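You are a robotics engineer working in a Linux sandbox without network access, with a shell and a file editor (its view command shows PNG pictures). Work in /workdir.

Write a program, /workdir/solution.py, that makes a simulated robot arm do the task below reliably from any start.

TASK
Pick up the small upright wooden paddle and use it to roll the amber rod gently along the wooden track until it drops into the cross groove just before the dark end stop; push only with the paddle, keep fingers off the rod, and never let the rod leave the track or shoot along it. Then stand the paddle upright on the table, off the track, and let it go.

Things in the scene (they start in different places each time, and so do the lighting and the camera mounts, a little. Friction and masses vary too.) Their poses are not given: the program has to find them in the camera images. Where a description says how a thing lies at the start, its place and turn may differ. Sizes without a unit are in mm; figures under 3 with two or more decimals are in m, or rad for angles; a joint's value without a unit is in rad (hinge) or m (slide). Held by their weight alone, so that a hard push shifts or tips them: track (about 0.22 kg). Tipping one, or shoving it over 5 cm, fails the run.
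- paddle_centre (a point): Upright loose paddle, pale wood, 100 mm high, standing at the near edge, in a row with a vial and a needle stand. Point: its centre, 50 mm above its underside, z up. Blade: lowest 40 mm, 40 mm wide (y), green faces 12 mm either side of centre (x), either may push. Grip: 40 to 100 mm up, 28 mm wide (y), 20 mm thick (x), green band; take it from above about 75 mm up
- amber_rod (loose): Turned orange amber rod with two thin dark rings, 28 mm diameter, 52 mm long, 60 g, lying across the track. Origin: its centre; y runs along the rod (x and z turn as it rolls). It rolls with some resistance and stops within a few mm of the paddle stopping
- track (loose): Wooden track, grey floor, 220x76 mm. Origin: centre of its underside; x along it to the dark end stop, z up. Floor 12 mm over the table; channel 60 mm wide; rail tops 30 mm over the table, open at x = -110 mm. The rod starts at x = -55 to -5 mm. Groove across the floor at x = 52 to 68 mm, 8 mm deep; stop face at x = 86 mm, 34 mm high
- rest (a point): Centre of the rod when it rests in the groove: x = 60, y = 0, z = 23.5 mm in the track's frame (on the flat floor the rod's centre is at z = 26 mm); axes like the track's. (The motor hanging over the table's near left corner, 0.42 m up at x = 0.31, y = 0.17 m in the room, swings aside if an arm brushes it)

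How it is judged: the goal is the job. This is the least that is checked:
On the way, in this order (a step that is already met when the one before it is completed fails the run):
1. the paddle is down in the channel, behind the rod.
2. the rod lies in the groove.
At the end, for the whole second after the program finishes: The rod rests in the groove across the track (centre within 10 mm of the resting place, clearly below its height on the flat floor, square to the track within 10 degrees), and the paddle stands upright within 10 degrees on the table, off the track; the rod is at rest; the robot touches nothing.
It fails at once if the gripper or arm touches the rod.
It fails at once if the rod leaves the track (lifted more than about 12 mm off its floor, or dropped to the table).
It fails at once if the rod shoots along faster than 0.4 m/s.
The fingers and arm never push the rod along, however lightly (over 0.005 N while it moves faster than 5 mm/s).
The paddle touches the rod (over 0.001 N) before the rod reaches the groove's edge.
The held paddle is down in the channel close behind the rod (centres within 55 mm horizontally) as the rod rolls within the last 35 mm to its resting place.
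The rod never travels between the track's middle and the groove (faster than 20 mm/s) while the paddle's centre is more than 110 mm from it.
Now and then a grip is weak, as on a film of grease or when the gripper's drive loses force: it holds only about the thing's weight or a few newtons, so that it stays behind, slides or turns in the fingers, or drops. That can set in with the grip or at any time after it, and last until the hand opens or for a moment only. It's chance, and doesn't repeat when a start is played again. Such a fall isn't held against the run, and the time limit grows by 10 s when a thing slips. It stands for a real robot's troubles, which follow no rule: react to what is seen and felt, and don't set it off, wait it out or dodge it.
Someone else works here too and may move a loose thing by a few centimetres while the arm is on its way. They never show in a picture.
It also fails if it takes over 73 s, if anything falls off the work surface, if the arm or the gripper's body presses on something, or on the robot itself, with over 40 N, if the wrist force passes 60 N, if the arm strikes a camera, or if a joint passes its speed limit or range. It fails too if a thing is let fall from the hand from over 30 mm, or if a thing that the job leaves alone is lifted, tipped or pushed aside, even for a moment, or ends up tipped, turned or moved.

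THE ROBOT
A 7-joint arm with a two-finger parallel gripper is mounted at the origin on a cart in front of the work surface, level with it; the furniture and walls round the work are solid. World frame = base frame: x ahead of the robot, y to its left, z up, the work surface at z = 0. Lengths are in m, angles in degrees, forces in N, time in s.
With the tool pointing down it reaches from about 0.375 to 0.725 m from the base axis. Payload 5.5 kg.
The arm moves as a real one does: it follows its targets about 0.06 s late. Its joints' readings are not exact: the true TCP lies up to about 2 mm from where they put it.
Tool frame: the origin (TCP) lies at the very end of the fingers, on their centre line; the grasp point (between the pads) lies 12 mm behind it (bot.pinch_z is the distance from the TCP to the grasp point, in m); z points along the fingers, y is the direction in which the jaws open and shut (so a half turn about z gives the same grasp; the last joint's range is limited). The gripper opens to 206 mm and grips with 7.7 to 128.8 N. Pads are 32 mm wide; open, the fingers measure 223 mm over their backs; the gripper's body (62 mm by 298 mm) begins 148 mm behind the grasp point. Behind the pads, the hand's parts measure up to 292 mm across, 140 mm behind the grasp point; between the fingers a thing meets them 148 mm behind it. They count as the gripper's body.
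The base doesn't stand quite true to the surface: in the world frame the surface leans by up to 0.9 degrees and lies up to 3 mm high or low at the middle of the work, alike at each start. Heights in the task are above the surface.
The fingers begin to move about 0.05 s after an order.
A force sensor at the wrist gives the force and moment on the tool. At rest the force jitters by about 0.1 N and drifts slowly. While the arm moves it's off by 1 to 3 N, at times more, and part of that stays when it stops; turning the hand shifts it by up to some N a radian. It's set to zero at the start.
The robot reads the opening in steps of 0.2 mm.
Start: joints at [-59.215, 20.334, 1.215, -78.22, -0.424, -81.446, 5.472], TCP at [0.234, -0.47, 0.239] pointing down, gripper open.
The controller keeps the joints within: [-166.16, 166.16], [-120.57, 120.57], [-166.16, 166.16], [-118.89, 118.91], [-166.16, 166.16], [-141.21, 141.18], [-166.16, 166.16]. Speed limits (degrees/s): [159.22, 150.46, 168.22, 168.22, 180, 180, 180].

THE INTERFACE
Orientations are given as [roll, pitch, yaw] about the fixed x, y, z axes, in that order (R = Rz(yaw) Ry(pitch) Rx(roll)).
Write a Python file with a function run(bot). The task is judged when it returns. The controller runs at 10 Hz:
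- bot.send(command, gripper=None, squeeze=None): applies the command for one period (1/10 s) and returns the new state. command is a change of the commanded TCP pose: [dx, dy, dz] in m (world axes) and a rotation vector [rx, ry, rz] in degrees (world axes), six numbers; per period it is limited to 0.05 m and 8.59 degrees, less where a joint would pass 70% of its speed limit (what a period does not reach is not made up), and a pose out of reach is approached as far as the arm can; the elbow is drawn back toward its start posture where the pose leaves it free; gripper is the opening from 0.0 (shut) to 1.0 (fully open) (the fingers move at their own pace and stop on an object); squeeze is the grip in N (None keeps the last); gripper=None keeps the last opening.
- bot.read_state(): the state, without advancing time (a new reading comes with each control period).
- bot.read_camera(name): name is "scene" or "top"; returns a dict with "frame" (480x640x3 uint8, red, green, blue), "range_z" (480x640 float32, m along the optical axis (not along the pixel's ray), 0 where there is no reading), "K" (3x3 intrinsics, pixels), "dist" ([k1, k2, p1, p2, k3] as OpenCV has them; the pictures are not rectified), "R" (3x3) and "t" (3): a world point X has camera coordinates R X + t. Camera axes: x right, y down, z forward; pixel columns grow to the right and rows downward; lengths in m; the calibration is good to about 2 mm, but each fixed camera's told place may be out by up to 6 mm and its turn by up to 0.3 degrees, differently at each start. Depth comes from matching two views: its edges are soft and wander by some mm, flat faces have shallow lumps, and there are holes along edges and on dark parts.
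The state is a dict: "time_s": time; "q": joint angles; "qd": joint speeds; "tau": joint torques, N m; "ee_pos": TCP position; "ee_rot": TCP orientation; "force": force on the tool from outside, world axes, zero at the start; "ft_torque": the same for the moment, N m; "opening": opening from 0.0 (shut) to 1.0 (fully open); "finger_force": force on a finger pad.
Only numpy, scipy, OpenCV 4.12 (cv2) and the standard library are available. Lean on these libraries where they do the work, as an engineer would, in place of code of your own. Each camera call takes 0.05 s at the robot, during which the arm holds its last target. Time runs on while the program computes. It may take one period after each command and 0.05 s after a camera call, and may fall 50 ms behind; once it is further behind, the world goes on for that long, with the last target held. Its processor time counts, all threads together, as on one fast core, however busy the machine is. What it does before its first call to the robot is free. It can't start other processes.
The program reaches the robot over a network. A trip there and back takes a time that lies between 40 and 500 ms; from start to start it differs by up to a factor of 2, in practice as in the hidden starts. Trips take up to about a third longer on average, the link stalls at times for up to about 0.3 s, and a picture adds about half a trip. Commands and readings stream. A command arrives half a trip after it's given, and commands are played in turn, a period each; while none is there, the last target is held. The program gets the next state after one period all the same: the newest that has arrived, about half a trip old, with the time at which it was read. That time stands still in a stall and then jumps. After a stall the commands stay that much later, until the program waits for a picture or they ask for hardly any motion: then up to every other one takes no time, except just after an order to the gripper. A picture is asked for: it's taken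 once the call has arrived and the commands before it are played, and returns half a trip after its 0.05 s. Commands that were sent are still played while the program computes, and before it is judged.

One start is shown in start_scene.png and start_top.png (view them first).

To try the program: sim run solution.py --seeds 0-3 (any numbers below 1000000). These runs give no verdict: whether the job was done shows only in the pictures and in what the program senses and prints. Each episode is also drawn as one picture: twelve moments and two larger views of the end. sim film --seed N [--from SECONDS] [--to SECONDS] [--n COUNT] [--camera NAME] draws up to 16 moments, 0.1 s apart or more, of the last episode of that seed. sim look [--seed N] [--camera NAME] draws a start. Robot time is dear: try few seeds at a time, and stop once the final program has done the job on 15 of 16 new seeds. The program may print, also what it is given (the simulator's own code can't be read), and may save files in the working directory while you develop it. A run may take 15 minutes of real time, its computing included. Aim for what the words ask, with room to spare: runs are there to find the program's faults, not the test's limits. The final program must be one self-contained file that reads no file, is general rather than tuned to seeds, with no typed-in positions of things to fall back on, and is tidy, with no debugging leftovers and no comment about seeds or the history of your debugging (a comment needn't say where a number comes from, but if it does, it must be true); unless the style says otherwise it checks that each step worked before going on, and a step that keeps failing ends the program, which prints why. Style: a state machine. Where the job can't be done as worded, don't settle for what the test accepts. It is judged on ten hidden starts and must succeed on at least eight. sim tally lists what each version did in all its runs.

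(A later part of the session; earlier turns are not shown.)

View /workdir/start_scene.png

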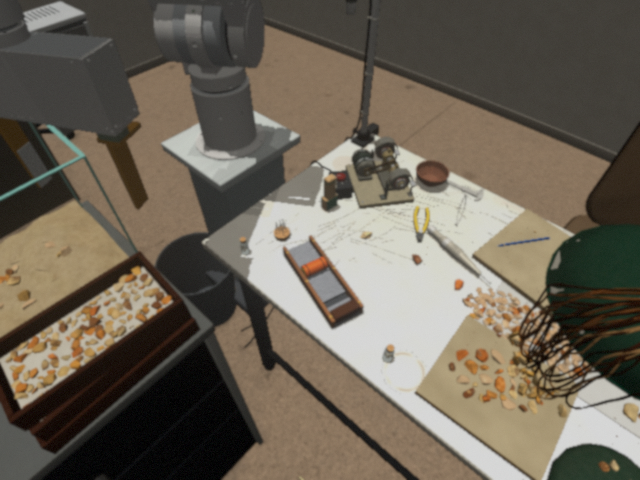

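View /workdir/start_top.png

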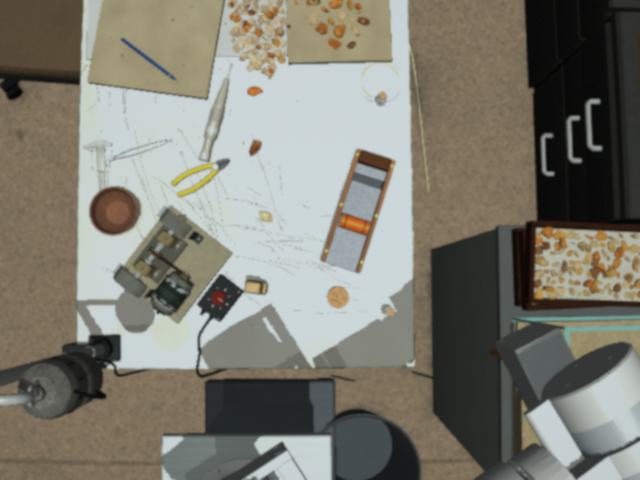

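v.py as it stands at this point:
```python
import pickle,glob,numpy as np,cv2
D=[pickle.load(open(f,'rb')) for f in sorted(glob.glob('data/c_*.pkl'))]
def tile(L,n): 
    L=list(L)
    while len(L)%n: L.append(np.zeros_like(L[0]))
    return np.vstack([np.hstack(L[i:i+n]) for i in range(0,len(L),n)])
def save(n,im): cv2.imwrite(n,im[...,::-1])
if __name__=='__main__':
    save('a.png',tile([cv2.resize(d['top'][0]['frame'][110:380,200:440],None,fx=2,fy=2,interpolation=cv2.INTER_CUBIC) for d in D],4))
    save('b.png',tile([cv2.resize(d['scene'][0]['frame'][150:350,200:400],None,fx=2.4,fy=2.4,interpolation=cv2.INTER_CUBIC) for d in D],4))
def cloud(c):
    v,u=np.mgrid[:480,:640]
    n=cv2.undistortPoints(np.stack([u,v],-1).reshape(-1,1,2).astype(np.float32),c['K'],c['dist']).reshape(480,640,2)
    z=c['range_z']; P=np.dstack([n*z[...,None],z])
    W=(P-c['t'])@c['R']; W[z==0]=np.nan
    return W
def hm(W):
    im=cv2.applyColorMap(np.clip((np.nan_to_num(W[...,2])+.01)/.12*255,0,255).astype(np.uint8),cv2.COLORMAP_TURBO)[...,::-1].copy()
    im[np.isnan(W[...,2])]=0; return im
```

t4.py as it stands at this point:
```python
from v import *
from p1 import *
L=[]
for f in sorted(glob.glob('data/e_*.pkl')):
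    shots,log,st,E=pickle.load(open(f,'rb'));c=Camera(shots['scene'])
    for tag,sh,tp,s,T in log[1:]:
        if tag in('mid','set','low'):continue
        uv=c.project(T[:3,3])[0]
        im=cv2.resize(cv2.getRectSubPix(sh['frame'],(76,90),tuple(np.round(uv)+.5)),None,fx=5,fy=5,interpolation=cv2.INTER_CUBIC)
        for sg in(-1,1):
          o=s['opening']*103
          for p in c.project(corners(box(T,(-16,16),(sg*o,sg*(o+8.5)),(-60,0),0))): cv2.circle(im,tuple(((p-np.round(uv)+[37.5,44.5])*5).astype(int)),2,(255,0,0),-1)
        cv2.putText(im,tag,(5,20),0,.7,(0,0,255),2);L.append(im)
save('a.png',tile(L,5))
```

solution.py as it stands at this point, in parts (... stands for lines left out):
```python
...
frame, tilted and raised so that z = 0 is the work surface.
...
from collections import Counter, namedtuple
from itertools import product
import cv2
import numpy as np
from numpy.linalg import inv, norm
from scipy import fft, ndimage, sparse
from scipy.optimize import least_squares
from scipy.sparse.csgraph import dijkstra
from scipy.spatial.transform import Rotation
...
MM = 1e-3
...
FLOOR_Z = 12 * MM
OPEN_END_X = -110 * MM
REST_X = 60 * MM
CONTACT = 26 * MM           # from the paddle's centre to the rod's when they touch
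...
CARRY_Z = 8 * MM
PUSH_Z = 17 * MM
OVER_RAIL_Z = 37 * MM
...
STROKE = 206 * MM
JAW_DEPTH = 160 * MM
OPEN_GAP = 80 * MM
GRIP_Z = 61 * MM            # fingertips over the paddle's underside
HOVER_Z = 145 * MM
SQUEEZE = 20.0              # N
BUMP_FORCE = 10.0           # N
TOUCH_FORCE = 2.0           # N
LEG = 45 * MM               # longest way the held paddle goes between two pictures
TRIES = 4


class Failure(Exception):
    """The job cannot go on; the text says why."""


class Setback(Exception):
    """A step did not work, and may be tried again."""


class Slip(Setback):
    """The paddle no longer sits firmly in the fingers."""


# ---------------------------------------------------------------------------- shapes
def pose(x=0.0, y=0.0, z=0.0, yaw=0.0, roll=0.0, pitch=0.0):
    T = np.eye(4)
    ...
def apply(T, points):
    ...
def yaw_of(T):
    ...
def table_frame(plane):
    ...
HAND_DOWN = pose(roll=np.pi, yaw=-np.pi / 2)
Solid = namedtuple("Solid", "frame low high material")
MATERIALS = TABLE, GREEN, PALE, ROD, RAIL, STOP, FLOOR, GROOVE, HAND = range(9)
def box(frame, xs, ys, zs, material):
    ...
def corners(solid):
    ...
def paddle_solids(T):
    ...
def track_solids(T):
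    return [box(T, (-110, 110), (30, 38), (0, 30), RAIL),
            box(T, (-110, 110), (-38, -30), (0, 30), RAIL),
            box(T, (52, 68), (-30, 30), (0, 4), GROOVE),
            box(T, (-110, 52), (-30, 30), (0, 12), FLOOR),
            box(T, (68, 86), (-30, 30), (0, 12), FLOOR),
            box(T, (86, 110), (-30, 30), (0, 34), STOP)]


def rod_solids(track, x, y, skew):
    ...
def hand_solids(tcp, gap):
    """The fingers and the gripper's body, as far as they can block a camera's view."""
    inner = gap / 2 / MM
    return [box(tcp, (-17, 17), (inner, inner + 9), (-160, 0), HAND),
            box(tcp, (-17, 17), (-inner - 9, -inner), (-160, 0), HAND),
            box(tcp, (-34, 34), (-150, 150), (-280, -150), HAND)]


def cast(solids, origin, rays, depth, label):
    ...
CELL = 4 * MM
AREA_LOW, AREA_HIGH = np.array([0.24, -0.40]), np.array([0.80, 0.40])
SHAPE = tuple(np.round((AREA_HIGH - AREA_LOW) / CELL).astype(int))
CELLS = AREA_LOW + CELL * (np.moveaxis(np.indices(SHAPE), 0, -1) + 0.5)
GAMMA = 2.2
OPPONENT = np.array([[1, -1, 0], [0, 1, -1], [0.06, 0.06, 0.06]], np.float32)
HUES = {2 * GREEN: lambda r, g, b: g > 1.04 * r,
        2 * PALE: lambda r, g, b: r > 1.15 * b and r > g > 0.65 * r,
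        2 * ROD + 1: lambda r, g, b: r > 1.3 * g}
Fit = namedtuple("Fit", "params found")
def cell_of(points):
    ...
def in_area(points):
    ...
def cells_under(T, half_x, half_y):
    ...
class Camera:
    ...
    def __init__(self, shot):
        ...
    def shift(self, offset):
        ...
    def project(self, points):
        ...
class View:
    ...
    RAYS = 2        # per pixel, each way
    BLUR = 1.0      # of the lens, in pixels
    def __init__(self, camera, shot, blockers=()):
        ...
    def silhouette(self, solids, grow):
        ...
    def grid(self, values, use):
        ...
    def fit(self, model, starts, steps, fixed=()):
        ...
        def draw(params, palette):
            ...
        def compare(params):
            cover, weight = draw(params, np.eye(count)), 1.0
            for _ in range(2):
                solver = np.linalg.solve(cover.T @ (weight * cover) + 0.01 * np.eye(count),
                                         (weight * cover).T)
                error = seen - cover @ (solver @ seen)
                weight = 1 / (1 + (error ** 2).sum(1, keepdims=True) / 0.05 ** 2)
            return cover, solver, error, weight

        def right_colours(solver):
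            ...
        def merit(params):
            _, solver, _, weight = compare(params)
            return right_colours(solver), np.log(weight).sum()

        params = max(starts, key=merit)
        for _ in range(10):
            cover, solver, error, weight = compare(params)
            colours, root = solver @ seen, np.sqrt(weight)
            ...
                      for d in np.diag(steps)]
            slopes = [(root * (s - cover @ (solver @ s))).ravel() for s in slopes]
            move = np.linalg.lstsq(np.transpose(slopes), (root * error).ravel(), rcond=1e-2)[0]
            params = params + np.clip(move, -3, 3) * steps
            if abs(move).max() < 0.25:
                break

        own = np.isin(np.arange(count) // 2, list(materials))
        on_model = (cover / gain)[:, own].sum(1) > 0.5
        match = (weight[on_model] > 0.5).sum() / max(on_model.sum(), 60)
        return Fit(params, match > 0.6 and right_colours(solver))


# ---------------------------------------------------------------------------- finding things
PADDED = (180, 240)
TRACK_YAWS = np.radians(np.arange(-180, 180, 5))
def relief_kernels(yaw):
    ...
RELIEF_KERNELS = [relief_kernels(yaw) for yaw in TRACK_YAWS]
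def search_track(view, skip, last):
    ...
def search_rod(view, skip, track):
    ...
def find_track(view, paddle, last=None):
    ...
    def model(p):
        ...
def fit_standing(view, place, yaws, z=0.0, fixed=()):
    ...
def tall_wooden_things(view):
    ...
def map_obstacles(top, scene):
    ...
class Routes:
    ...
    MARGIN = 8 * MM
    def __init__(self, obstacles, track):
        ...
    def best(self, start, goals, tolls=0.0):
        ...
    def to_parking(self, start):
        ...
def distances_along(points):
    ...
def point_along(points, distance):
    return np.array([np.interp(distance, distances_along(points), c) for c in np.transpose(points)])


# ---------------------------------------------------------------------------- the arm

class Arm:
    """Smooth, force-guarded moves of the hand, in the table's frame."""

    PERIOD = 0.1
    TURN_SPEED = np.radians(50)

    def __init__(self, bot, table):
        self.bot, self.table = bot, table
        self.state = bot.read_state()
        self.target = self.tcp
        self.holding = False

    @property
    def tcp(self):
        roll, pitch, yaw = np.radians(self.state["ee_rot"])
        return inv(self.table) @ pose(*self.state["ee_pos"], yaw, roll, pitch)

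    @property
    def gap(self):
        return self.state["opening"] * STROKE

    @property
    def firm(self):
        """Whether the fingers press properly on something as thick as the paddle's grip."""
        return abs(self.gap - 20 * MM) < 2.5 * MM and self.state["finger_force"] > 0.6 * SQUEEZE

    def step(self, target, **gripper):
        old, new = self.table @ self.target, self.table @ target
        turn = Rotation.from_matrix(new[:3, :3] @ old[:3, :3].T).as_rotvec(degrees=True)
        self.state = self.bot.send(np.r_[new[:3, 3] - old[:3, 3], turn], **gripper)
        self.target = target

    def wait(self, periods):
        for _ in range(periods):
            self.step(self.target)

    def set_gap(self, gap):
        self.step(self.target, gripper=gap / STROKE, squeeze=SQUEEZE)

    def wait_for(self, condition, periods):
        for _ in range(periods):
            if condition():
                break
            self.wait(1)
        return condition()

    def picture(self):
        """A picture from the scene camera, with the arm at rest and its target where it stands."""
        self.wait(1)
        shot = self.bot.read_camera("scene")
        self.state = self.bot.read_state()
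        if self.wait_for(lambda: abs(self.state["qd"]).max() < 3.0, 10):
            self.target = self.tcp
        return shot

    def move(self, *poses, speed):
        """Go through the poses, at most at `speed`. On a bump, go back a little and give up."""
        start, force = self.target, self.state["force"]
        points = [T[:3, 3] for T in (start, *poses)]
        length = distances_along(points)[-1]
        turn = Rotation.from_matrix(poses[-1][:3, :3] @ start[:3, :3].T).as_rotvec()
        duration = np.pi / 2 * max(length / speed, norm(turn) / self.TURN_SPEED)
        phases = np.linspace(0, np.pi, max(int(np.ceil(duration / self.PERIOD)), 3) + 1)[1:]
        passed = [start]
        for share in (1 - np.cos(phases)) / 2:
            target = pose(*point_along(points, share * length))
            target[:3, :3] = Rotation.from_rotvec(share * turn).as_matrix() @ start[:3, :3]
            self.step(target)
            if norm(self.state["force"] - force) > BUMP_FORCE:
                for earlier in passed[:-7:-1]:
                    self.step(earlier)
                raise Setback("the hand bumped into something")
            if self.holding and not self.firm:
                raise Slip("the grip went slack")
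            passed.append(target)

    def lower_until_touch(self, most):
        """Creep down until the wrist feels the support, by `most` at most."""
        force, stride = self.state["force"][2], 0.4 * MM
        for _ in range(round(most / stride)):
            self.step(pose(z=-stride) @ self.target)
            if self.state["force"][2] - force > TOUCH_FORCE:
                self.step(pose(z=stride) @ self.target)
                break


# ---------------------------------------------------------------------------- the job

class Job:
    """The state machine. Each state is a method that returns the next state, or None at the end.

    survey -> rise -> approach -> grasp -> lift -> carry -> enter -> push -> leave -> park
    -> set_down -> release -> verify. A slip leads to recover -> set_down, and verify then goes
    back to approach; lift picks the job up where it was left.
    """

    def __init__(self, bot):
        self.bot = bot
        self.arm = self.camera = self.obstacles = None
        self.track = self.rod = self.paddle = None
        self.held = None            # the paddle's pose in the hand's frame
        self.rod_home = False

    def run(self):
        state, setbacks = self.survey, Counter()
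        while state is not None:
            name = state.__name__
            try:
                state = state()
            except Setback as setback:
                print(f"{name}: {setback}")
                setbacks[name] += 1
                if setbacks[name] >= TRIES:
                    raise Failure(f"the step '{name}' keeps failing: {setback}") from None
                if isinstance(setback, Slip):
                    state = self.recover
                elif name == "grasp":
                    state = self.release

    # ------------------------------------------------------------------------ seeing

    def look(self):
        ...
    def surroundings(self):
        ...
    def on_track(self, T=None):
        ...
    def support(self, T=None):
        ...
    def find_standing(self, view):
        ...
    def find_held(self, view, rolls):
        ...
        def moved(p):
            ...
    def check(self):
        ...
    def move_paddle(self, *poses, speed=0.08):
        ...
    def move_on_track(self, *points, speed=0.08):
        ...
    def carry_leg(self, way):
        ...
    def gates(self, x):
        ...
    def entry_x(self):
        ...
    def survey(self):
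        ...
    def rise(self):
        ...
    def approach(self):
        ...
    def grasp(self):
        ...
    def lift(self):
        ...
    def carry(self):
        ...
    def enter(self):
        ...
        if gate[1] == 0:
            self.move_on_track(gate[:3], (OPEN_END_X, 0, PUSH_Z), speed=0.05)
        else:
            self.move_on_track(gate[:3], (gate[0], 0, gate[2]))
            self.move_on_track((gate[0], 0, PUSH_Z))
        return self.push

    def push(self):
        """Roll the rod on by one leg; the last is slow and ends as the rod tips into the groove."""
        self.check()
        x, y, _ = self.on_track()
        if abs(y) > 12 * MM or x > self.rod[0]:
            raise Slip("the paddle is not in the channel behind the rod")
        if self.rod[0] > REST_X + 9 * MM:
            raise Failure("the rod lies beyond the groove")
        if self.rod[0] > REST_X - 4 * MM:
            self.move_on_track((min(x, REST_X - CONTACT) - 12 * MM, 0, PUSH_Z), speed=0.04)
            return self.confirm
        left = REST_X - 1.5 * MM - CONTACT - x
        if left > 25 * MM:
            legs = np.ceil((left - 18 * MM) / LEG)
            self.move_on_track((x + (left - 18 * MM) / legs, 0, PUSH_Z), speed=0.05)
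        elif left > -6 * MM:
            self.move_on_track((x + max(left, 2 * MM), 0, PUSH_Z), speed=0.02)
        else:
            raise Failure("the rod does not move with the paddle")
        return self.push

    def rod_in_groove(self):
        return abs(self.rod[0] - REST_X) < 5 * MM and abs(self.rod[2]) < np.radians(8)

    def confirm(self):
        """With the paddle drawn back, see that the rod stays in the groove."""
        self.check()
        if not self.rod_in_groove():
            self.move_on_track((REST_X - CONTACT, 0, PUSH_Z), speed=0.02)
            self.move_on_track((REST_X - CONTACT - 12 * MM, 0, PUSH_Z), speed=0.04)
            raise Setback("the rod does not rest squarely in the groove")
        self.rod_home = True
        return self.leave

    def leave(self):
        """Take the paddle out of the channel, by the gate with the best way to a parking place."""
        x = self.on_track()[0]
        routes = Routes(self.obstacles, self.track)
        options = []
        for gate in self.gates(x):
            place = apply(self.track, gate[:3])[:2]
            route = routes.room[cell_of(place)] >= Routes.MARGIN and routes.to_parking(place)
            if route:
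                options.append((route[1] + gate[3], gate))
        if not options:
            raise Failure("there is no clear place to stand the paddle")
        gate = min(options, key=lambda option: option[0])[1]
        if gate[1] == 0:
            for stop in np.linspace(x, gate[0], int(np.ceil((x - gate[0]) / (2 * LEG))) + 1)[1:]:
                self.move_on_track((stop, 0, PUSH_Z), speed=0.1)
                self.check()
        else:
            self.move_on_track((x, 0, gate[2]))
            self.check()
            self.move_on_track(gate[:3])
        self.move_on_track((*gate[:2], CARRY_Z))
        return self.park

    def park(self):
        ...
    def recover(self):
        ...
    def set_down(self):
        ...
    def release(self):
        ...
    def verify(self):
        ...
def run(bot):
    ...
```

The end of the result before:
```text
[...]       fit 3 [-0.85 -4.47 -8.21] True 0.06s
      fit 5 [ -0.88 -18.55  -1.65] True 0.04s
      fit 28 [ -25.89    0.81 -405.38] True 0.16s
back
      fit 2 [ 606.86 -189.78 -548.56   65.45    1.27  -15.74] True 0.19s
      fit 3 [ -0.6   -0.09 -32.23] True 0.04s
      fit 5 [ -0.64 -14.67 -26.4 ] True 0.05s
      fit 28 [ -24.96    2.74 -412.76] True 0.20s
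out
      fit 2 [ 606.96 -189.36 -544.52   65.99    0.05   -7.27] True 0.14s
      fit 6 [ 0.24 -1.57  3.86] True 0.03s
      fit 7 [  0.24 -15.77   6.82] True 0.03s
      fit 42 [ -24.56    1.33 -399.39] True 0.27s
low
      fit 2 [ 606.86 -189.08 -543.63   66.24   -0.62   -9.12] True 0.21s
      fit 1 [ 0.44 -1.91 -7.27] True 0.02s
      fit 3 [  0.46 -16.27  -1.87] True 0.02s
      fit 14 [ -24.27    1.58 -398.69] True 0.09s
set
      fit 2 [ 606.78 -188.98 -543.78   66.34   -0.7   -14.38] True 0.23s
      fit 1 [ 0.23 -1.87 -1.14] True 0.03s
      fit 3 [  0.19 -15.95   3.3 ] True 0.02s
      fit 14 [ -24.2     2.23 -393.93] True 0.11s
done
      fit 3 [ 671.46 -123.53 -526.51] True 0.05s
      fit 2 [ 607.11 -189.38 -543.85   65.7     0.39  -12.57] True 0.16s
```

```bash
cd /workdir; cat > t7.py <<'E'
from v import D,pickle,glob,save,tile
import numpy as np,cv2,sys
src=open('solution.py').read().replace("        own = np.isin(","        DBG.append((self.rgb[window],use,((cover@colours/gain)@inv(OPPONENT).T).clip(0)**(1/GAMMA),params))\n        own = np.isin(")
DBG=[];exec(src)
np.set_printoptions(precision=1,suppress=True,linewidth=200)
def show(d,sz,s):
    a,use,pred,p=d;b=a*0+.3;b[use]=pred
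    im=np.clip(np.hstack([a,b])*300,0,255).astype(np.uint8)
    im=cv2.resize(im,None,fx=s,fy=s,interpolation=cv2.INTER_CUBIC)
    o=np.zeros((sz[1],sz[0],3),np.uint8);im=im[:sz[1],:sz[0]];o[:im.shape[0],:im.shape[1]]=im;return o
class B:
    def __init__(s,sh,st): s.sh,s.st=sh,st
    def read_camera(s,n): return s.sh[n]
    def read_state(s): return s.st
L=[]
for f in sorted(glob.glob('data/e_*.pkl')):
    shots,log,st,E=pickle.load(open(f,'rb'));b=B(shots,st[0]);j=Job(b);j.survey()
    for tag,sh,tp,s,T in log[3:-3]:
        j.arm.state=s;v=View(j.camera,sh,hand_solids(j.arm.tcp,j.arm.gap))
        if tag=='shut':
            c=j.arm.tcp@inv(HAND_DOWN);up=pose(*c[:2,3],0,yaw_of(c))
            f=v.fit(lambda p: paddle_solids(up @ pose(*p)),[[0, y * MM] for y in (-8, 0, 8)], [MM, MM], j.surroundings())
            j.camera.shift(-up[:2,0]*f.params[0]);j.held=inv(j.arm.tcp)@up@pose(y=f.params[1])
        else:
            j.look=lambda:v
            try:j.check()
            except Setback as e: print(e)
            print(tag,DBG[-2][3]*1e3,DBG[-1][3]*1e3,j.on_track()*1e3)
            if tag in('mid','end','back'): L.append(np.vstack([show(DBG[-2],(660,470),4),show(DBG[-1],(660,400),7)]))
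save('a.png',tile(L,3))
E
OMP_NUM_THREADS=1 python3 t7.py
```

View /workdir/a.png

```text
lift [ 613.4 -177.2 -493.9   -5.6    1.1    0.5] [-0.1  0.3 26.5] [-192.8  -31.2   12.3]
hop [ 614.1 -177.6 -495.4   -7.5   -1.2  -11.7] [ 0.8 -1.3 15.6] [-54.2  -1.3  34.7]
in [ 614.  -177.5 -495.4   -7.3   -1.2  -20.3] [ 0.2 -1.4 43.8] [-51.4  -0.2  17.6]
mid [ 613.2 -176.9 -491.5   32.9   -3.2   46.1] [ 1.1 -1.9 43.3] [-3.2  0.2 17.2]
end [ 613.5 -177.  -488.6   60.6   -1.5  -49.6] [ 1.1 -2.9 27.5] [28.1 -0.7 16.7]
back [ 612.7 -176.4 -487.5   61.9   -2.   -41.8] [ 0.6 -1.7 31.3] [11.8 -0.7 16.8]
out [ 613.9 -177.5 -493.2   60.9    0.2   -2. ] [ 1.5 -1.9 31.2] [10.7 89.7 36.7]
lift [ 610.7 -192.7 -545.8  -15.3    2.7   -5.8] [-0.1 -0.4 10.1] [-174.9   13.2   12.5]
hop [ 611.  -193.  -548.2  -15.6    2.6    1.6] [-0.9  1.   0.9] [-61.1   1.6  34.9]
in [ 611.1 -192.9 -548.7  -15.6    2.5    0.8] [ -0.9   1.6 -15.5] [-58.8   2.3  18.3]
mid [ 610.9 -192.9 -548.    26.7    2.    -7.5] [ -1.1  -0.7 -29.6] [-2.   2.4 17.1]
end [ 607.  -189.4 -549.5   65.9    1.    -2.6] [-0.9 -4.4 -4.5] [34.8  1.3 17. ]
back [ 606.8 -189.7 -548.1   65.5    1.2  -15.3] [ -0.6   0.1 -33. ] [17.5  1.7 17. ]
out [ 606.9 -189.3 -544.2   66.1    0.    -9.6] [ 0.2 -1.6  3.9] [18.6 91.1 36.9]
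```

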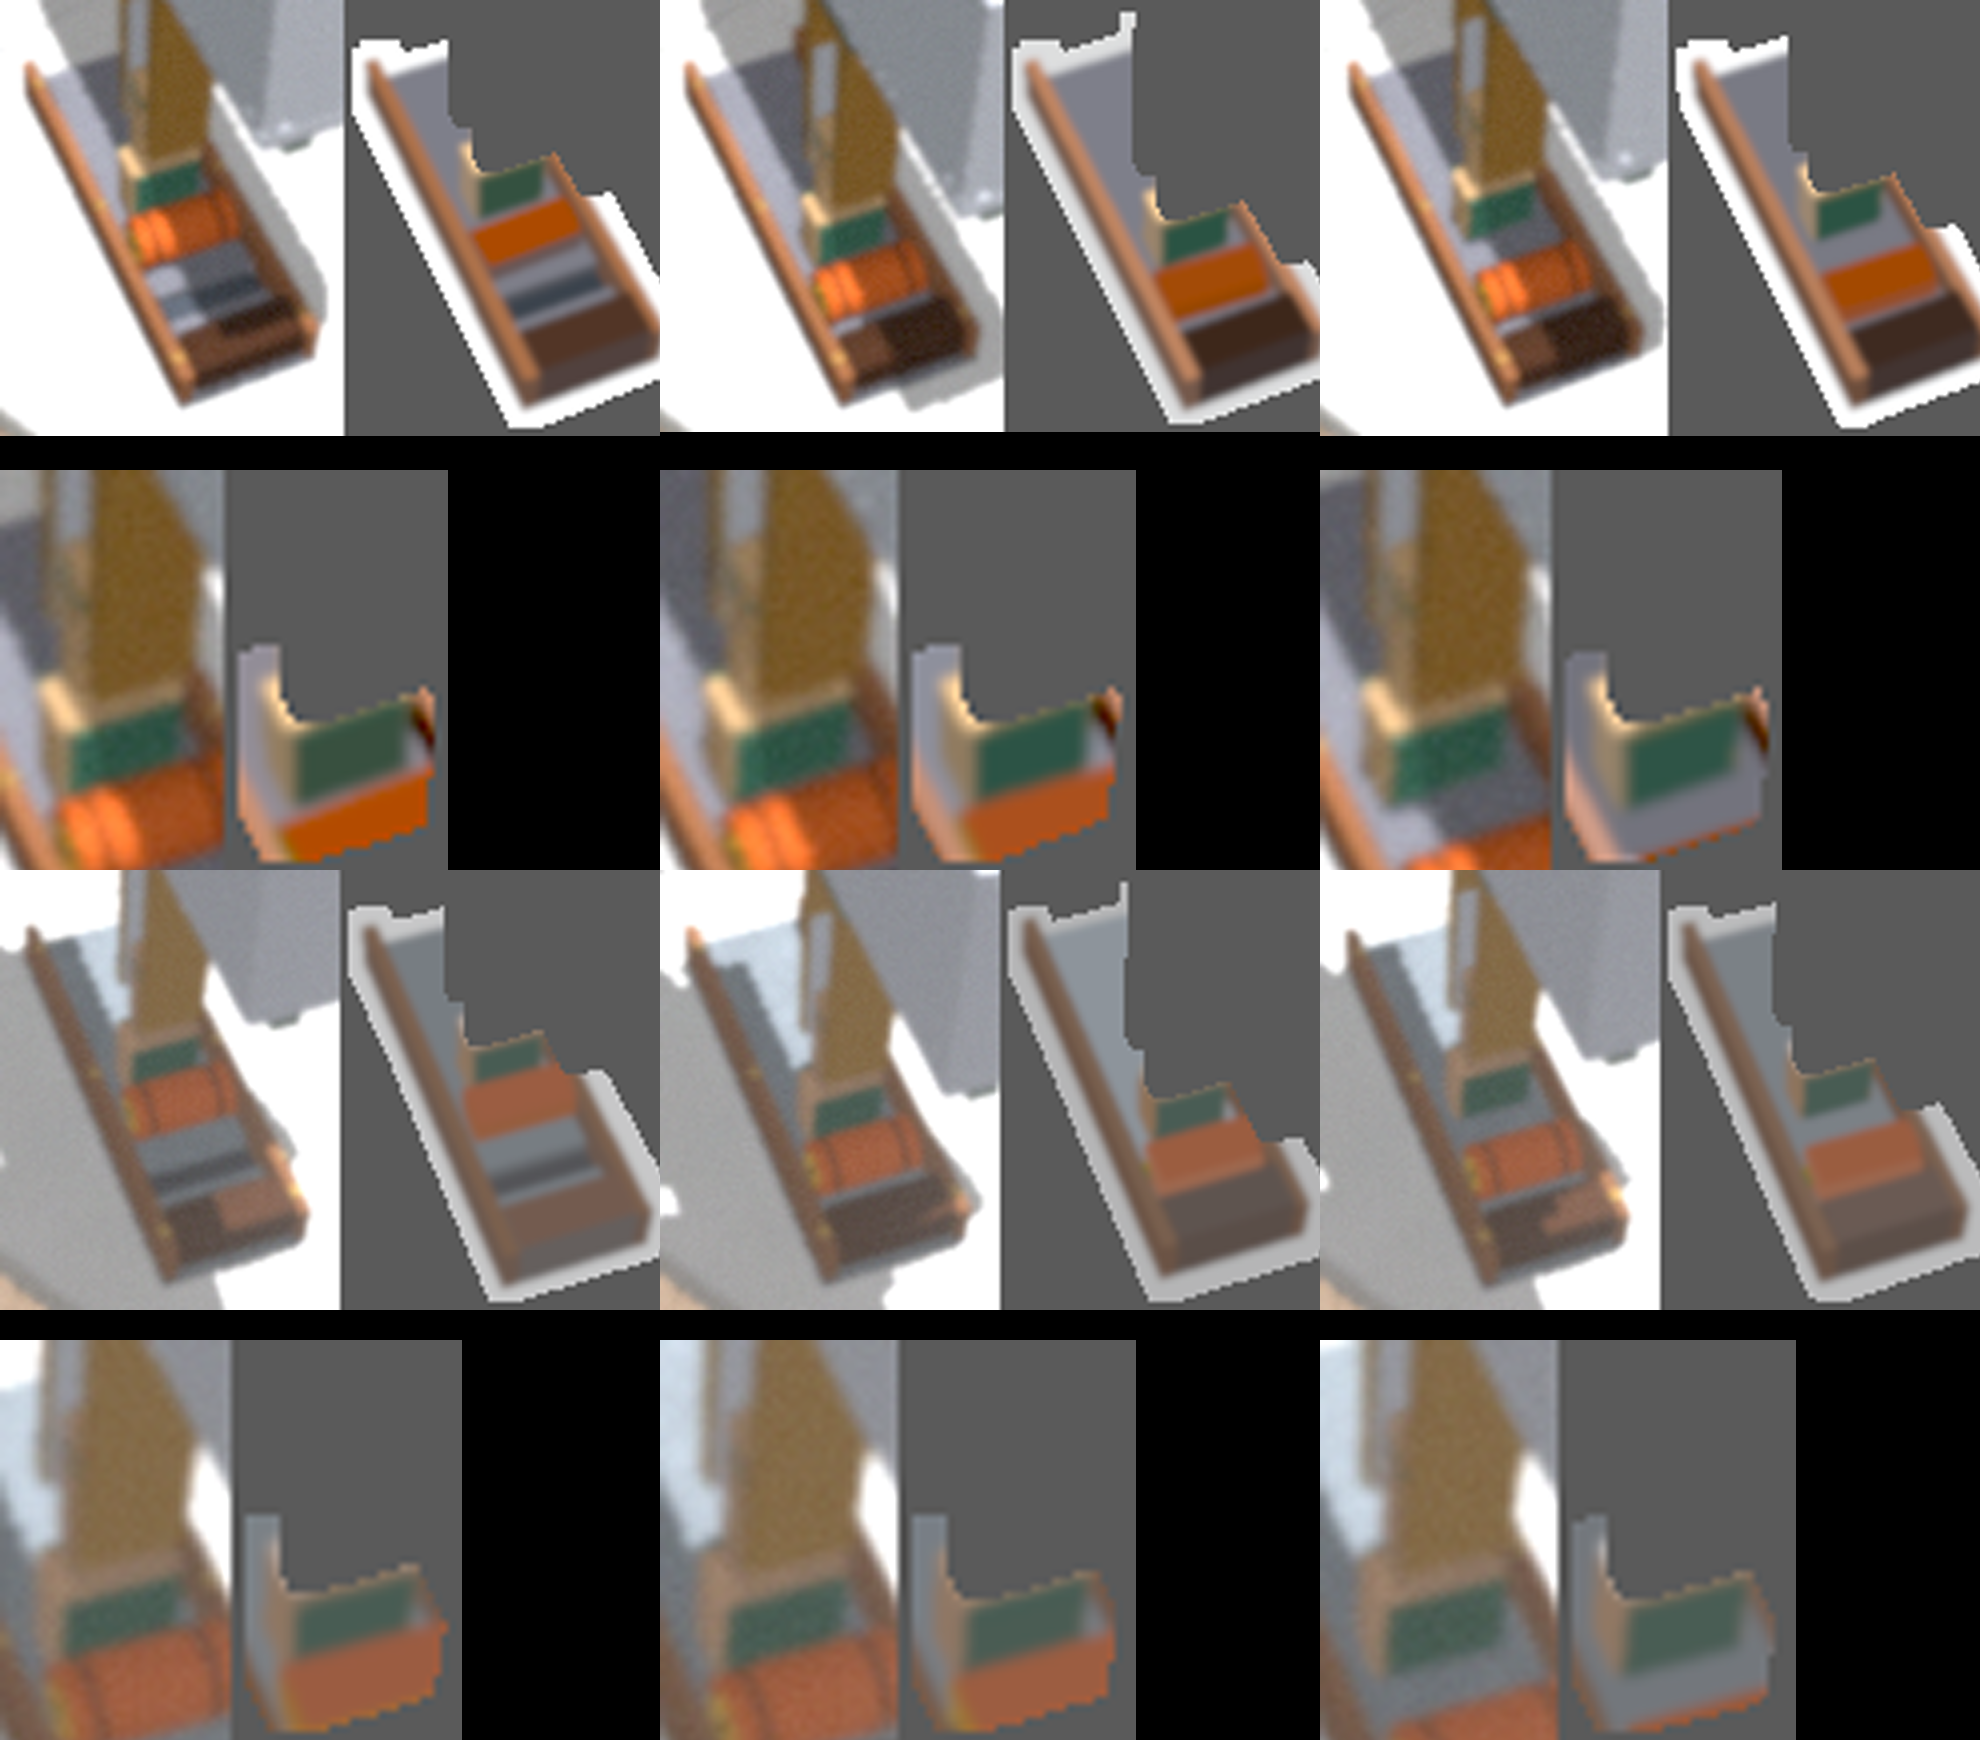

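```bash
cd /workdir; python3 - <<'E'
s=open('solution.py').read()
def rep(a,b):
    global s
    assert s.count(a)==1,(s.count(a),a); s=s.replace(a,b)
rep('''            box(T, (68, 86), (-30, 30), (0, 12), FLOOR),
            box(T, (86, 110), (-30, 30), (0, 34), STOP)]''','''            box(T, (68, 110), (-30, 30), (0, 12), FLOOR),
            box(T, (86, 110), (-30, 30), (12, 34), STOP)]''')
rep("(inner, inner + 9), (-160, 0)","(inner, inner + 9), (-160, -9)")
rep("(-inner - 9, -inner), (-160, 0)","(-inner - 9, -inner), (-160, -9)")
rep('''HUES = {''','''
# Each label has a colour of its own, but narrow faces are only shades of a broad one.
SHADES = np.eye(2 * len(MATERIALS))
SHADES[2 * ROD] = 0.5 * SHADES[2 * ROD + 1]
SHADES[2 * STOP] = 0.4 * SHADES[2 * RAIL]
SHADES[2 * FLOOR] = 0.4 * SHADES[2 * FLOOR + 1]
SHADES[2 * GREEN + 1] = SHADES[2 * GREEN]
HUES = {''')
rep("draw(params, np.eye(count)), 1.0","draw(params, SHADES), 1.0")
rep("colours, root = solver @ seen, np.sqrt(weight)","colours, root = SHADES @ solver @ seen, np.sqrt(weight)")
open('solution.py','w').write(s)
E
sed -i 's/cover@colours/cover@solver@seen/' t7.py
OMP_NUM_THREADS=1 python3 t7.py;OMP_NUM_THREADS=1 python3 t6.py | head -32| grep -v surv| cut -c1-110
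```

```text
lift [ 613.4 -177.2 -493.9   -6.6    1.6   -3.5] [-0.1 -0.2 24.9] [-192.8  -31.3   12.3]
hop [ 613.8 -177.4 -495.2   -5.9   -2.   -39.8] [ 0.9 -0.9 21. ] [-53.8  -1.4  34.7]
in [ 613.7 -177.3 -495.6   -5.6   -1.9  -34.1] [ 0.2 -1.3 32. ] [-51.1  -0.4  17.6]
mid [ 612.9 -176.6 -491.7   29.2   -2.1  -62.9] [ 1.  -1.7 39.9] [-2.8 -0.  17.2]
end [ 612.1 -176.3 -489.2   65.8   -2.8    1.7] [ 1.  -1.8 30.5] [29.6 -0.8 16.7]
back [ 612.6 -176.4 -487.6   62.7   -2.4  -51.8] [ 0.9 -1.9 25.8] [11.8 -0.8 16.8]
out [ 613.8 -177.5 -493.    60.2    0.3    1.6] [ 1.5 -1.7 29.1] [10.9 89.5 36.7]
lift [ 609.6 -192.6 -545.9  -13.8    0.9  -20.5] [ 0.  -0.3 12.8] [-173.6   12.8   12.5]
hop [ 609.5 -192.7 -548.5  -14.     1.7   -4.7] [-0.7 -0.5 14. ] [-59.7   1.3  34.9]
in [ 609.7 -192.7 -549.2  -14.1    1.6   -3.7] [-0.6 -0.6  4.6] [-57.5   2.   18.3]
mid [ 609.6 -192.5 -549.3   28.3    1.2   -7.6] [ -0.9  -1.7 -10.1] [-0.7  1.9 17.1]
end [ 609.5 -191.7 -549.8   61.6    0.3    3.5] [-0.8 -2.1 -9.9] [31.5  1.1 17. ]
back [ 610.2 -192.9 -549.3   59.9    1.2   -3.5] [ -0.6  -1.8 -11.6] [12.9  1.8 17. ]
out [ 609.5 -191.6 -545.    61.5    0.     0.9] [ 0.2 -2.3  8.9] [15.1 90.9 36.9]
      fit 6 [ 431.29 -116.6  -492.12] True 0.04s
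      fit 1 [ 613.92 -179.41 -493.22   -7.04    1.65  -13.16] True 0.22s
      fit 2 [ 606.02 -171.73 -494.9    -4.87    0.26   -2.91] True 0.46s
      fit 6 [ 373.41 -275.11  144.01] True 0.05s
      fit 1 [ 618.47 -204.75 -483.49  -46.23    2.96   -9.27] True 0.18s
      fit 2 [ 617.23 -209.52 -482.39  -44.18    1.39    0.68] True 0.41s
      fit 6 [ 424.09 -139.46 -526.61] True 0.03s
      fit 1 [ 576.26 -188.57 -392.27  -11.71    3.73   -1.38] True 0.31s
      fit 2 [ 580.82 -189.02 -392.62  -10.17    0.83   -1.35] True 0.40s
      fit 6 [ 463.87  -91.99 -222.18] True 0.06s
      fit 1 [ 606.17 -191.72 -548.51  -16.78    3.1    10.53] True 0.24s
      fit 2 [ 611.88 -192.7  -547.9   -14.26    1.24    7.11] True 0.27s
      fit 6 [424.18 -25.75  -0.07] True 0.03s
      fit 1 [ 585.35 -171.4  -425.31  -45.01    2.25   -1.04] True 0.19s
      fit 2 [ 583.76 -167.37 -432.74  -43.7     0.26   -0.77] True 0.38s
      fit 6 [ 381.56 -225.23  -99.23] True 0.06s
      fit 1 [ 541.71 -174.88 -447.31  -53.71    0.97  -11.63] True 0.33s
      fit 2 [ 538.8  -171.65 -453.5   -52.43   -0.45    0.39] True 0.35s
      fit 6 [ 363.37 -250.41  132.19] True 0.03s
      fit 1 [ 593.2  -217.39 -246.49  -48.38    1.56   -5.35] True 0.15s
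      fit 2 [ 589.83 -217.89 -244.2   -47.19   -0.21   -1.8 ] True 0.25s
      fit 6 [ 416.59 -224.35  -94.84] True 0.07s
      fit 1 [ 589.62 -191.71 -474.62  -41.93    3.28    8.66] True 0.35s
      fit 2 [ 594.01 -193.45 -469.28  -39.21    1.24    1.18] True 0.48s
```

```bash
cd /workdir; python3 - <<'E'
s=open('solution.py').read()
a=s.index('    def push(self)');b=s.index('    def leave(self)')
s=s[:a]+'''    def push(self):
        """Roll the rod on by one leg; the last is slow and ends as the rod tips into the groove."""
        self.check()
        x, y, _ = self.on_track()
        if abs(y) > 12 * MM or x > self.rod[0]:
            raise Slip("the paddle is not in the channel behind the rod")
        last_leg = 18 * MM
        left = self.push_end - last_leg - x
        if left > 7 * MM:
            self.move_on_track((x + left / np.ceil(left / LEG), 0, PUSH_Z), speed=0.05)
            return self.push
        self.move_on_track((self.push_end, 0, PUSH_Z), speed=0.02)
        self.arm.wait(3)
        self.move_on_track((self.push_end - last_leg, 0, PUSH_Z), speed=0.05)
        return self.confirm

    def rod_in_groove(self):
        return abs(self.rod[0] - REST_X) < 7 * MM and abs(self.rod[2]) < np.radians(9)

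    def confirm(self):
        """With the paddle drawn back, see that the rod stays in the groove."""
        self.check()
        self.rod_home = self.rod_in_groove()
        if self.rod_home:
            return self.leave
        if self.rod[0] > REST_X + 7 * MM:
            raise Setback("the rod lies beyond the groove")
        self.push_end += 2 * MM
        raise Setback("the rod does not rest squarely in the groove", then=self.push)

'''+s[b:]
def rep(a,b):
    global s
    assert s.count(a)==1,(s.count(a),a); s=s.replace(a,b)
rep('''    """A step did not work, and may be tried again."""
''','''    """A step did not work. It is tried again, or the state `then` is taken instead."""

    def __init__(self, why, then=None):
        super().__init__(why)
        self.then = then
''')
rep('''                elif name == "grasp":
                    state = self.release
''','''                elif name == "grasp":
                    state = self.release
                else:
                    state = setback.then or state
''')
rep('''        self.rod_home = False
''','''        self.push_end = REST_X - CONTACT - 1.5 * MM
        self.rod_home = False
''')
rep("enter -> push -> leave -> park\n    -> set_down","enter -> push -> confirm -> leave\n    -> park -> set_down")
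rep("""A slip leads to recover -> set_down, and verify then goes
    back to approach;""","""A slip leads to recover -> set_down, and verify then
    goes back to approach;""")
open('solution.py','w').write(s)
E
cat > dev_tail.py <<'E'


# ---- development harness
import pickle as _pk, time as _tm, os as _os
_run = run
def run(bot):
    rec = []; log = []
    class W:
        pinch_z = bot.pinch_z
        def read_state(s): return bot.read_state()
        def send(s, c, **k):
            st = bot.send(c, **k); log.append((st, k)); return st
        def read_camera(s, n):
            sh = bot.read_camera(n); rec.append((n, sh, bot.read_state(), cur[0])); return sh
    cur = ['']; jobs = []; line = []
    def wrap(name):
        f = getattr(Job, name)
        def g(self):
            cur[0] = name; jobs[:] = [self]
            line.append('%s@%.1f' % (name, bot.read_state()['time_s']))
            try: return f(self)
            except Exception:
                print(' '.join(line)); line.clear(); raise
        g.__name__ = name; setattr(Job, name, g)
    for n in 'survey rise approach grasp lift carry enter push confirm leave park recover set_down release verify'.split(): wrap(n)
    fh = Job.find_held; res = []
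    def find_held(self, view, rolls):
        m = fh(self, view, rolls)
        b = None if m is None else np.round((apply(m, [0, 0, .02]) - [0, 0, .02])[1:] * 1e3, 1)
        line.append('[%s p%s r%.0f f%.1f]' % ('None' if m is None else '%.1f,%.1f,%.0fd' % (*b, np.degrees(m[2, 1])), ','.join('%.0f' % v for v in self.on_track() * 1e3), self.rod[0] * 1e3, self.arm.state['force'][2]))
        res.append(np.r_[self.track[:2, 3] * 1e3, np.degrees(yaw_of(self.track))])
        return m
    Job.find_held = find_held
    try: _run(W())
    finally:
        print(' '.join(line)); j = jobs[0]
        if res: print('track range', np.round(np.ptp(res, axis=0), 1), 'at', np.round(res[0]), 'rod', np.round(j.rod * [1e3, 1e3, 57.3], 1), 'paddle', np.round(j.on_track() * 1e3))
        fn = 'data/r_%d.pkl' % (_tm.time_ns() // 1000 % 10**11); print(fn)
        _pk.dump((rec, log), open(fn, 'wb'))
E
cat > go.sh <<'E'
cat solution.py dev_tail.py > dev.py; sim run dev.py --seeds $1
E
sh go.sh 0-3
```

```text
seed 0: ran (31.4 s, 2.66 s of it while the program computed)
  peaks (forces smoothed over 0.04 s; joint_speed as a share of its limit): {'wrist_N': 31.36, 'joint_speed': 0.46}
  printed:
    survey@0.0 rise@0.8 approach@3.7 grasp@5.6 lift@7.8
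    lift: the hand bumped into something
    done: the rod rests in the groove and the paddle stands on the table
    lift@8.2 carry@9.3 [-0.5,0.4,1d p-172,14,10 r-14 f-1.5] enter@10.8 [-1.1,-0.2,1d p-134,1,16 r-16 f-1.2] push@12.1 [-1.7,-0.6,-1d p-111,-1,16 r-16 f-1.4] push@14.1 [-0.9,-0.8,-0d p-69,-0,17 r-14 f-1.2] push@15.9 [-0.8,-1.7,-0d p-27,-0,17 r6 f-1.4] push@17.7 [-0.9,-2.0,-1d p14,-0,17 r47 f-1.5] confirm@20.6 [-0.9,-1.7,-1d p14,-0,18 r60 f-1.2] leave@20.9 [-0.8,-1.0,-0d p-59,1,17 r59 f-1.4] [-1.2,-0.2,2d p-134,0,17 r59 f-1.3] park@24.9 [-0.8,-0.3,1d p-135,-0,7 r59 f-1.5] [-1.3,0.5,1d p-152,5,9 r59 f-0.9] set_down@26.3 release@27.8 verify@29.5
    track range [1.2 0.8 0.3] at [ 609. -192.  -31.] rod [58.7  2.5 -0.2] paddle [-149.    3.    0.]
    data/r_17682892069.pkl
seed 1: ran (30.74 s, 2.49 s of it while the program computed)
  peaks (forces smoothed over 0.04 s; joint_speed as a share of its limit): {'wrist_N': 30.04, 'joint_speed': 0.51}
  printed:
    done: the rod rests in the groove and the paddle stands on the table
    survey@0.0 rise@0.9 approach@3.8 grasp@5.9 lift@8.1 carry@8.8 [-0.1,-0.6,2d p-194,-30,9 r-7 f-1.5] carry@9.9 [0.1,-0.9,1d p-165,-12,7 r-7 f-1.1] enter@11.3 [0.1,-1.4,1d p-134,-0,18 r-7 f-1.1] push@12.5 [0.2,-1.2,1d p-111,-1,17 r-5 f-1.2] push@14.4 [0.4,-1.1,2d p-69,0,17 r-6 f-1.5] push@16.2 [1.0,-2.0,3d p-27,-0,17 r9 f-1.5] push@18.0 [1.1,-2.5,2d p15,-0,17 r50 f-1.3] confirm@20.7 [1.2,-2.9,2d p14,-1,18 r63 f-1.7] leave@21.1 [1.0,-1.8,2d p-61,0,17 r60 f-1.3] [0.8,-1.3,2d p-134,0,17 r60 f-1.4] park@24.6 [0.5,-1.1,1d p-135,-0,7 r60 f-1.1] [0.2,-1.1,1d p-152,1,8 r60 f-1.7] set_down@25.8 release@27.4 verify@29.0
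    track range [1.1 1.2 0.5] at [ 614. -177.  -28.] rod [60.   0.2 -0.2] paddle [-148.    1.    0.]
    data/r_17682322921.pkl
seed 2: ran (39.74 s, 3.77 s of it while the program computed)
  peaks (forces smoothed over 0.04 s; joint_speed as a share of its limit): {'wrist_N': 27.47, 'joint_speed': 0.5}; upsets: ['paddle was moved 19 mm at 5.3 s']
  printed:
    survey@0.0 rise@1.1 approach@4.0
    approach: the paddle is not where it was
    approach@6.0 grasp@6.8 lift@8.9
    lift: the grip went slack
    done: the rod rests in the groove and the paddle stands on the table
    recover@9.0 [-0.9,-1.4,-3d p-139,-15,2 r-12 f-0.3] set_down@9.6 release@11.6 verify@13.2 approach@13.8 grasp@14.6 lift@16.8 carry@17.6 [1.5,1.1,-1d p-137,-15,9 r-12 f-1.3] enter@18.9 [2.0,1.0,1d p-135,-1,15 r-12 f-1.5] push@20.4 [1.2,1.8,1d p-110,-1,18 r-12 f-1.6] push@22.3 [1.2,1.9,1d p-69,0,17 r-12 f-1.5] push@24.2 [0.9,1.1,-2d p-27,-0,17 r1 f-1.3] push@26.1 [1.0,1.9,-1d p14,0,17 r46 f-1.7] confirm@29.3 [0.9,2.0,-1d p14,-0,18 r59 f-1.5] leave@29.8 [1.2,1.7,0d p-61,0,16 r59 f-1.4] [1.6,1.4,1d p-133,0,17 r59 f-1.4] park@33.5 [1.1,-0.2,-2d p-134,0,8 r59 f-1.3] [0.8,0.8,1d p-153,9,8 r59 f-2.1] set_down@34.8 release@36.3 verify@37.8
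    track range [0.9 0.5 0.1] at [ 576. -187.  -22.] rod [59.2  1.7  0.1] paddle [-151.   10.    0.]
    data/r_17704194213.pkl
seed 3: ran (18.51 s, 2.64 s of it while the program computed)
  peaks (forces smoothed over 0.04 s; joint_speed as a share of its limit): {'wrist_N': 13.98, 'joint_speed': 0.39}; upsets: ['paddle was moved 25 mm at 3.9 s']
  printed:
    survey@0.0 rise@0.9 approach@3.0
    approach: the paddle is not where it was
    approach@4.9 grasp@5.6 lift@7.8
    lift: the hand bumped into something
    lift@8.2 carry@9.8 [-0.1,-1.6,0d p-205,-162,10 r-46 f-1.6] carry@11.1 [-0.1,-2.0,1d p-196,-126,6 r-46 f-1.6] carry@12.4 [-0.1,-2.2,1d p-168,-105,8 r-46 f-1.7] carry@13.7 [0.3,-2.8,1d p-155,-72,8 r-46 f-1.4] carry@14.9
    carry: the track and the rod are not seen clearly
    carry@15.6
    carry: the track and the rod are not seen clearly
    carry@16.2
    carry: the track and the rod are not seen clearly
    carry@16.6
    carry: the track and the rod are not seen clearly
    stopped: the step 'carry' keeps failing: the track and the rod are not seen clearly
    
    track range [0.3 0.2 0.1] at [ 620. -207.  -28.] rod [-46.5   2.9  -0.1] paddle [-145.  -37.    8.]
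    data/r_17666995498.pkl
seed 0 drawn, picture: /workdir/pics/film_16_0.png
seed 1 drawn, picture: /workdir/pics/film_16_1.png
seed 2 drawn, picture: /workdir/pics/film_16_2.png
seed 3 drawn, picture: /workdir/pics/film_16_3.png
4 run
```

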